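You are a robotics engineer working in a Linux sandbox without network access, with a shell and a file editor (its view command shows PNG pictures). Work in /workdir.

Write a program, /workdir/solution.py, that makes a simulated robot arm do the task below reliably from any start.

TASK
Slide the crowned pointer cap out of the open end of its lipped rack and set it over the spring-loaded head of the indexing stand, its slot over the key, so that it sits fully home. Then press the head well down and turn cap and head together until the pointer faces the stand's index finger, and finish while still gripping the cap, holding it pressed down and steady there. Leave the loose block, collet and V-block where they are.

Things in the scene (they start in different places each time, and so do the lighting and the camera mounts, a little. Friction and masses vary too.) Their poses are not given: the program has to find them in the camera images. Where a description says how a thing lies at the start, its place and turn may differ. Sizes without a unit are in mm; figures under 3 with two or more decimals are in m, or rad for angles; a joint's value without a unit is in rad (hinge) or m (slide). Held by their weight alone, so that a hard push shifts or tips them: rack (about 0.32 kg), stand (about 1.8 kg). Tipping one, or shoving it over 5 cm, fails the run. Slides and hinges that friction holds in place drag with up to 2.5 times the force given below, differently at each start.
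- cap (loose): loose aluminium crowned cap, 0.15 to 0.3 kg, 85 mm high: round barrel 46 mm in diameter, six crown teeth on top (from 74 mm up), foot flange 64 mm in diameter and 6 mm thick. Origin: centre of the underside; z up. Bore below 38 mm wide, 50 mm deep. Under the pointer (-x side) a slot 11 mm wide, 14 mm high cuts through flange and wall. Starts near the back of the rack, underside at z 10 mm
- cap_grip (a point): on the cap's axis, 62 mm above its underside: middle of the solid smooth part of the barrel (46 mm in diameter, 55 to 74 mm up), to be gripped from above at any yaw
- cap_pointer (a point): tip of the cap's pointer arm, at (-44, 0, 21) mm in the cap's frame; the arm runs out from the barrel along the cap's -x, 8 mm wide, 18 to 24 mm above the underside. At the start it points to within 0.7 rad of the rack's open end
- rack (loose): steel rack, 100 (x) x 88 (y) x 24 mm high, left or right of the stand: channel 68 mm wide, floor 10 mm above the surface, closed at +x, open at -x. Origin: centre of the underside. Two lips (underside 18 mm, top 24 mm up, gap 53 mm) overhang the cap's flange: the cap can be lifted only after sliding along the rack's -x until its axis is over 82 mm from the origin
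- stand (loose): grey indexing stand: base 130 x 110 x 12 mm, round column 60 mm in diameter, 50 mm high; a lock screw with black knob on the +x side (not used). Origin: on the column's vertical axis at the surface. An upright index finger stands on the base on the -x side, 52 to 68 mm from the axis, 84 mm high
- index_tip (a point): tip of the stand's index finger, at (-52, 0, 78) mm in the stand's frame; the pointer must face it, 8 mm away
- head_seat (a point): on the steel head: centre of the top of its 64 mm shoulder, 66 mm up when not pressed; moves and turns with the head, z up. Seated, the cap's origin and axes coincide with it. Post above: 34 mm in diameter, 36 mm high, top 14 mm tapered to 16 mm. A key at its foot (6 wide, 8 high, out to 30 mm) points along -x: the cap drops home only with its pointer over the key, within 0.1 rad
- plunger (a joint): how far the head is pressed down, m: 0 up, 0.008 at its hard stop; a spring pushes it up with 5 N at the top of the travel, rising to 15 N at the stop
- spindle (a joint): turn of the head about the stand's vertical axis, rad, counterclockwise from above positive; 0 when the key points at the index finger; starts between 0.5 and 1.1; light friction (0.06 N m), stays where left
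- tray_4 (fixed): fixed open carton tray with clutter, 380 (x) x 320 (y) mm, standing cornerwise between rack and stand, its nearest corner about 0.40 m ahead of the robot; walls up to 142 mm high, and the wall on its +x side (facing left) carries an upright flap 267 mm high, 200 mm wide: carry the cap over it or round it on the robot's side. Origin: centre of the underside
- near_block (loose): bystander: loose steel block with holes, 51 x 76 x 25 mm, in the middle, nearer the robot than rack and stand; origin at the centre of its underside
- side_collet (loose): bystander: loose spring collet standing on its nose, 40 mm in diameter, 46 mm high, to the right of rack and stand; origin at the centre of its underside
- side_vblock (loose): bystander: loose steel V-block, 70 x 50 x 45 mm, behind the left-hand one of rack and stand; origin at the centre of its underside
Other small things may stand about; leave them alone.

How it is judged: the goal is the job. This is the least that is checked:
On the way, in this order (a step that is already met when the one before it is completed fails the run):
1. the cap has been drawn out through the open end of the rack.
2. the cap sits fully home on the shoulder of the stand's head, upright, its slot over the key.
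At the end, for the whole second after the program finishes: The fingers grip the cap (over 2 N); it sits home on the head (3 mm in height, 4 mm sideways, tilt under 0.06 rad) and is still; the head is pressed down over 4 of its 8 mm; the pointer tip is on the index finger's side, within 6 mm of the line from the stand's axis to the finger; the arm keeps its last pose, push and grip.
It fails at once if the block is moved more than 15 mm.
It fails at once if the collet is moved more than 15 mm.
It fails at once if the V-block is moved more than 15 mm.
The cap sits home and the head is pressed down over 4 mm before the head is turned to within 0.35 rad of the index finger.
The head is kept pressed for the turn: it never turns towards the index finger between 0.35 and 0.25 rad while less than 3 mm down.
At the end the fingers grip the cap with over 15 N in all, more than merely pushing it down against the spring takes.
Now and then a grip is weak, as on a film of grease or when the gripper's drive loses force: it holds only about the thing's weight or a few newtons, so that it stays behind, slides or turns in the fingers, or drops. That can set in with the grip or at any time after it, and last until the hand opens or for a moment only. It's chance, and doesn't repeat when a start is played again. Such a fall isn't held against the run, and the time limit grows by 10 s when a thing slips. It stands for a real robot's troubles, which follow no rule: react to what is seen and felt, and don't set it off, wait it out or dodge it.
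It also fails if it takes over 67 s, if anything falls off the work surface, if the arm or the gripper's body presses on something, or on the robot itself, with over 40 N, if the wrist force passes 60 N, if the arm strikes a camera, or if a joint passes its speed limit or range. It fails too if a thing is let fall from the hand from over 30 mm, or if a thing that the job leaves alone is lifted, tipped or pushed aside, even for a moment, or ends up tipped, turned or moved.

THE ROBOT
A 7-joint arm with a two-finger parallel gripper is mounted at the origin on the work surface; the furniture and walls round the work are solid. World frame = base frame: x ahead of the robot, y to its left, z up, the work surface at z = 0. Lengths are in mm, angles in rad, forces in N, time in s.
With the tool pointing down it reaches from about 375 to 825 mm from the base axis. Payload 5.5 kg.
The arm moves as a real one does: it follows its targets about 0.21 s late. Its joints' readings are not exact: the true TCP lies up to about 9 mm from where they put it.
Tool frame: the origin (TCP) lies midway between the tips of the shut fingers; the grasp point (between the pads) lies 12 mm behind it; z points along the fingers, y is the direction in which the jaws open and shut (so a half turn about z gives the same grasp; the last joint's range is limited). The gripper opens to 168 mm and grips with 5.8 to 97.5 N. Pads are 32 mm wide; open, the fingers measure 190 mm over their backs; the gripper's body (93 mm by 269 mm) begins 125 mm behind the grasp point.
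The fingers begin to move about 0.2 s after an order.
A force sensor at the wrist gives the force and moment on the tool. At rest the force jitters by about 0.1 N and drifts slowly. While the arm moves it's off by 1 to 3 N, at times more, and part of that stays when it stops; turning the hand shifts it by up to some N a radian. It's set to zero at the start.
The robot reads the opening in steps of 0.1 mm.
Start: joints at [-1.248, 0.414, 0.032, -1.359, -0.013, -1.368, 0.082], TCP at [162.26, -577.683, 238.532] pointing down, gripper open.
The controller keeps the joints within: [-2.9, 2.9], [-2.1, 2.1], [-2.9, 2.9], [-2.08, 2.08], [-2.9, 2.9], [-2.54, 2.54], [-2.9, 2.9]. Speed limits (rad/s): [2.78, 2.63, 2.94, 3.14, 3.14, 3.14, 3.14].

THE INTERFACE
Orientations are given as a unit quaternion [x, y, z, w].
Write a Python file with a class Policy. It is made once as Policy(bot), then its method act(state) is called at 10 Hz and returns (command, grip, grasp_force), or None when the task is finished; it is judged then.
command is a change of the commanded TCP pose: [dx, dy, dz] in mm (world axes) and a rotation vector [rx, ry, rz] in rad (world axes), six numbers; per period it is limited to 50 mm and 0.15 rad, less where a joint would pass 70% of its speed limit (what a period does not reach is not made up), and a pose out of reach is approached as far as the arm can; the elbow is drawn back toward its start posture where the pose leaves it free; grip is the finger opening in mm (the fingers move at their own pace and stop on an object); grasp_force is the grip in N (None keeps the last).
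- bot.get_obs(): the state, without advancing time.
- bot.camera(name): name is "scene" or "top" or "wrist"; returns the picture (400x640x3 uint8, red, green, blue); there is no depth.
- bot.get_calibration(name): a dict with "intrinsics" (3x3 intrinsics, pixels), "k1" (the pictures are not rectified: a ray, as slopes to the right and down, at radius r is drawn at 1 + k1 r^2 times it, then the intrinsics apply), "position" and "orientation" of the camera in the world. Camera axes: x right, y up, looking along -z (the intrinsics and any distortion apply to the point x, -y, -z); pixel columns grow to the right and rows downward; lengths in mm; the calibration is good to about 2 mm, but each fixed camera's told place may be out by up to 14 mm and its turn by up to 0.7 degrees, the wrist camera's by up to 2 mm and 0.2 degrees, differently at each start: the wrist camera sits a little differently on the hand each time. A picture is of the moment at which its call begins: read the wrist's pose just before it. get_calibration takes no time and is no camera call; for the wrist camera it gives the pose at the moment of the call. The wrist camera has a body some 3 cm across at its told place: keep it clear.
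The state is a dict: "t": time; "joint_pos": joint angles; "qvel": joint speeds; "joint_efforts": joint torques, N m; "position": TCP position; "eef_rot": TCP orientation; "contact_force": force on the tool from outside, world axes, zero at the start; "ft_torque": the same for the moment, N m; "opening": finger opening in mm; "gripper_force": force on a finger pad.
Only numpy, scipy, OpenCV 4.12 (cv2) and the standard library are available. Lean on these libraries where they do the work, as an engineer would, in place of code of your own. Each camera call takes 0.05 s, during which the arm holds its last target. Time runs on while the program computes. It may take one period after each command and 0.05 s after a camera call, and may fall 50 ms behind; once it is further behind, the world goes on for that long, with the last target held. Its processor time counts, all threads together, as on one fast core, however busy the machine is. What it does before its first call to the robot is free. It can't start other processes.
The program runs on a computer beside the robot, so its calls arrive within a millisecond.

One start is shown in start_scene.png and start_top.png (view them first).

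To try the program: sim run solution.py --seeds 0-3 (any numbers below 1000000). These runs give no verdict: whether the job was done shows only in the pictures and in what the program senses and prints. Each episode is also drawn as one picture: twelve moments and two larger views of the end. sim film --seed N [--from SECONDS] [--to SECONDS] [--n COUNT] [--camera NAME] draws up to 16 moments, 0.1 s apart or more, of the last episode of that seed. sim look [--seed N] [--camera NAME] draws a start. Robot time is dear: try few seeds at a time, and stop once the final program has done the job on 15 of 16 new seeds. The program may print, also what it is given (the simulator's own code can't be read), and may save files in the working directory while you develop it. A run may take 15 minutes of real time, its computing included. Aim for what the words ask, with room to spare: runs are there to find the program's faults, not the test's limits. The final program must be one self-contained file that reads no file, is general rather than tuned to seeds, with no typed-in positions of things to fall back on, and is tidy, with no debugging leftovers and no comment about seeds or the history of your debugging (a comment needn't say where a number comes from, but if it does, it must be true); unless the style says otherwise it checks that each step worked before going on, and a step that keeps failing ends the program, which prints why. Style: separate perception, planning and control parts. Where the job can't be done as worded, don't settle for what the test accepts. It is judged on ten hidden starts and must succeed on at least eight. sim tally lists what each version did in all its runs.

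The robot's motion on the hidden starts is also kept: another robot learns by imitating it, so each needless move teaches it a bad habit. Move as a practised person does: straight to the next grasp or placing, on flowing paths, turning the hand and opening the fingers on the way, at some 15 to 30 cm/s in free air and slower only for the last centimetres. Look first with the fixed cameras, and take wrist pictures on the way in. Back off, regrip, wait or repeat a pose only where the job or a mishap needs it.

View /workdir/start_scene.png

View /workdir/start_top.png

```bash
cd /workdir; ls -la; sim --help; sim run --help; sim look --help; sim film --help; nproc; python3 -c "import scipy,cv2,sys;print(sys.version,scipy.__version__)"; python3 -c "import matplotlib"
```

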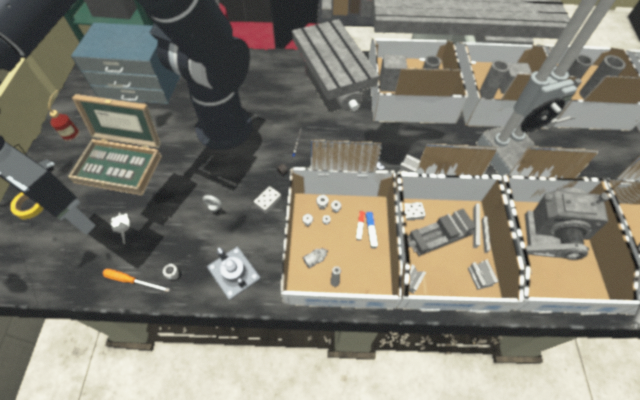

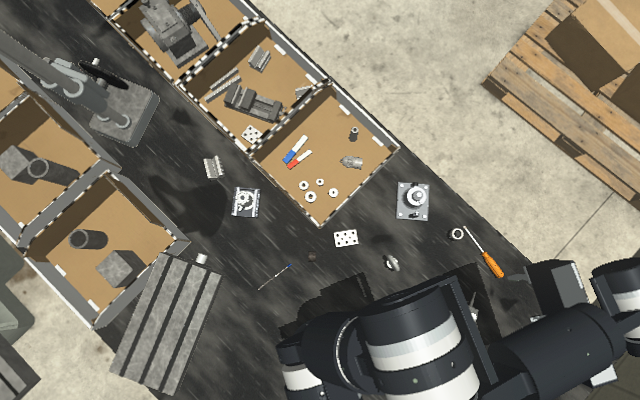

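```text
total 808
drwxr-xr-x  3 agent agent   4096 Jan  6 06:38 .
drwxr-xr-x 23 root  root    4096 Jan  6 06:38 ..
drwxr-xr-x  2 agent agent   4096 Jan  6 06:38 pics
-rw-r--r--  1 agent agent 387227 Jan  1  1970 start_scene.png
-rw-r--r--  1 agent agent 424892 Jan  1  1970 start_top.png
usage: sim [-h] {run,look,film,tally} ...

positional arguments:
  {run,look,film,tally}

options:
  -h, --help            show this help message and exit
usage: sim run [-h] [--seeds SEEDS] [--film] program

positional arguments:
  program

options:
  -h, --help     show this help message and exit
  --seeds SEEDS
  --film
usage: sim look [-h] [--seed SEED] [--camera CAMERA]

options:
  -h, --help       show this help message and exit
  --seed SEED
  --camera CAMERA
usage: sim film [-h] [--seed SEED] [--from START] [--to STOP] [--n N]
                [--camera CAMERA]

options:
  -h, --help       show this help message and exit
  --seed SEED
  --from START
  --to STOP
  --n N
  --camera CAMERA
4
3.13.15 (main, Aug  5 2026, 12:25:43) [GCC 15.3.0] 1.16.1
Traceback (most recent call last):
  File "<string>", line 1, in <module>
    import matplotlib
ModuleNotFoundError: No module named 'matplotlib'
```

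```bash
cd /workdir; mkdir -p d; cat > probe.py <<'E'
import numpy as np, cv2, pickle, os, time
class Policy:
    def __init__(s,bot):
        s.bot=bot
    def act(s,st):
        b=s.bot
        d={'st':st}
        for n in ('scene','top','wrist'):
            d[n]=(b.camera(n),b.get_calibration(n))
            print(n,d[n][1])
        print(st)
        i=0
        while os.path.exists(f'd/s{i}.pkl'): i+=1
        pickle.dump(d,open(f'd/s{i}.pkl','wb'))
        print('saved',i)
        return None
E
sim run probe.py --seeds 0-1; ls d pics; sim look --seed 2 --camera wrist;  sim look --seed 2 --camera top; sim tally
```

```text
seed 0: ran (1.45 s)
  peaks (forces smoothed over 0.04 s; joint_speed as a share of its limit): {'wrist_N': 0.09, 'joint_speed': 0.0}
  printed:
    scene {'intrinsics': array([[381.61197887,   0.        , 316.8064332 ],
           [  0.        , 381.61197887, 200.2655433 ],
           [  0.        ,   0.        ,   1.        ]]), 'k1': -0.03274403565749544, 'position': array([ 982.00901186, -426.84464687, 1084.00435366]), 'orientation': array([0.25329191, 0.12357294, 0.4027278 , 0.87085203])}
    top {'intrinsics': array([[406.19178252,   0.        , 325.88139427],
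           [  0.        , 406.19178252, 197.40286974],
           [  0.        ,   0.        ,   1.        ]]), 'k1': 0.011313308155110993, 'position': array([ 340.81679221,    5.32139075, 1423.78837305]), 'orientation': array([-0.04666435,  0.04773646,  0.70657307, -0.70448433])}
    wrist {'intrinsics': array([[290.34108005,   0.        , 323.5523007 ],
           [  0.        , 290.34108005, 204.34729556],
           [  0.        ,   0.        ,   1.        ]]), 'k1': -0.028135757993143197, 'position': array([ 196.61449969, -640.73560557,  475.79851956]), 'orientation': array([ 0.01406474, -0.10033386,  0.98540446, -0.13679673])}
    {'t': 0.0, 'joint_pos': array([-1.24750149,  0.41456154,  0.0321526 , -1.35974884, -0.01312676,
           -1.36839692,  0.08150275]), 'qvel': array([-1.48228384e-03, -5.86143755e-04, -1.30136310e-03, -3.40908623e-05,
            6.01343168e-04,  2.39644316e-03,  1.89980987e-04]), 'joint_efforts': array([-1.33872564e-02, -8.94326179e+01, -3.61121054e+00,  3.51922099e+01,
           -2.11124061e+00, -9.19214345e-02,  9.05501353e-03]), 'position': array([ 162.22384684, -577.39443981,  238.00620373]), 'eef_rot': array([ 7.97013868e-01, -6.03960832e-01, -3.57636105e-04, -2.82494027e-04]), 'contact_force': array([0., 0., 0.]), 'ft_torque': array([-0.00217043, -0.00140392, -0.00326468]), 'gripper_force': 0.0, 'opening': 167.66899999999998}
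    saved 0
seed 1: ran (1.45 s)
  peaks (forces smoothed over 0.04 s; joint_speed as a share of its limit): {'wrist_N': 0.09, 'joint_speed': 0.0}
  printed:
    scene {'intrinsics': array([[381.61197887,   0.        , 316.8064332 ],
           [  0.        , 381.61197887, 200.2655433 ],
           [  0.        ,   0.        ,   1.        ]]), 'k1': -0.03274403565749544, 'position': array([1001.64103631, -406.12303117, 1079.01181016]), 'orientation': array([0.24692529, 0.11066371, 0.4031539 , 0.87421301])}
    top {'intrinsics': array([[406.19178252,   0.        , 325.88139427],
           [  0.        , 406.19178252, 197.40286974],
           [  0.        ,   0.        ,   1.        ]]), 'k1': 0.011313308155110993, 'position': array([ 330.69881109,   -2.3493292 , 1412.95266293]), 'orientation': array([-0.03906039,  0.03902938,  0.71269545, -0.69929693])}
    wrist {'intrinsics': array([[290.34108005,   0.        , 323.5523007 ],
           [  0.        , 290.34108005, 204.34729556],
           [  0.        ,   0.        ,   1.        ]]), 'k1': -0.028135757993143197, 'position': array([ 196.61471575, -640.73549347,  475.80008618]), 'orientation': array([ 0.01406474, -0.10033386,  0.98540446, -0.13679673])}
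    {'t': 0.0, 'joint_pos': array([-1.24749968,  0.41456319,  0.03215008, -1.35975064, -0.01312625,
           -1.36839214,  0.08149918]), 'qvel': array([-1.26793602e-03, -4.17770506e-05,  1.49522045e-03,  1.23398030e-03,
            7.85340777e-04,  1.28381066e-03,  6.09927427e-04]), 'joint_efforts': array([-1.20696036e-02, -8.94228133e+01, -3.60649712e+00,  3.52038811e+01,
           -2.10250681e+00, -8.81557855e-02,  8.90150004e-03]), 'position': array([ 162.22396741, -577.39519687,  238.00458257]), 'eef_rot': array([ 7.97014772e-01, -6.03959639e-01, -3.57212547e-04, -2.81954697e-04]), 'contact_force': array([0., 0., 0.]), 'ft_torque': array([ 0.00322161, -0.0073709 ,  0.00218076]), 'gripper_force': 0.0, 'opening': 167.66899999999998}
    saved 1
2 run
d:
s0.pkl
s1.pkl

pics:
picture: /workdir/pics/look_1.png
picture: /workdir/pics/look_2.png
version 1, probe.py: 2 runs, on seeds 0-1; peak wrist force 0 N, highest fall 0 mm, largest shift of a thing to be left alone 0 mm
The program as it stands hasn't run.
```

View /workdir/pics/look_1.png

View /workdir/pics/look_2.png

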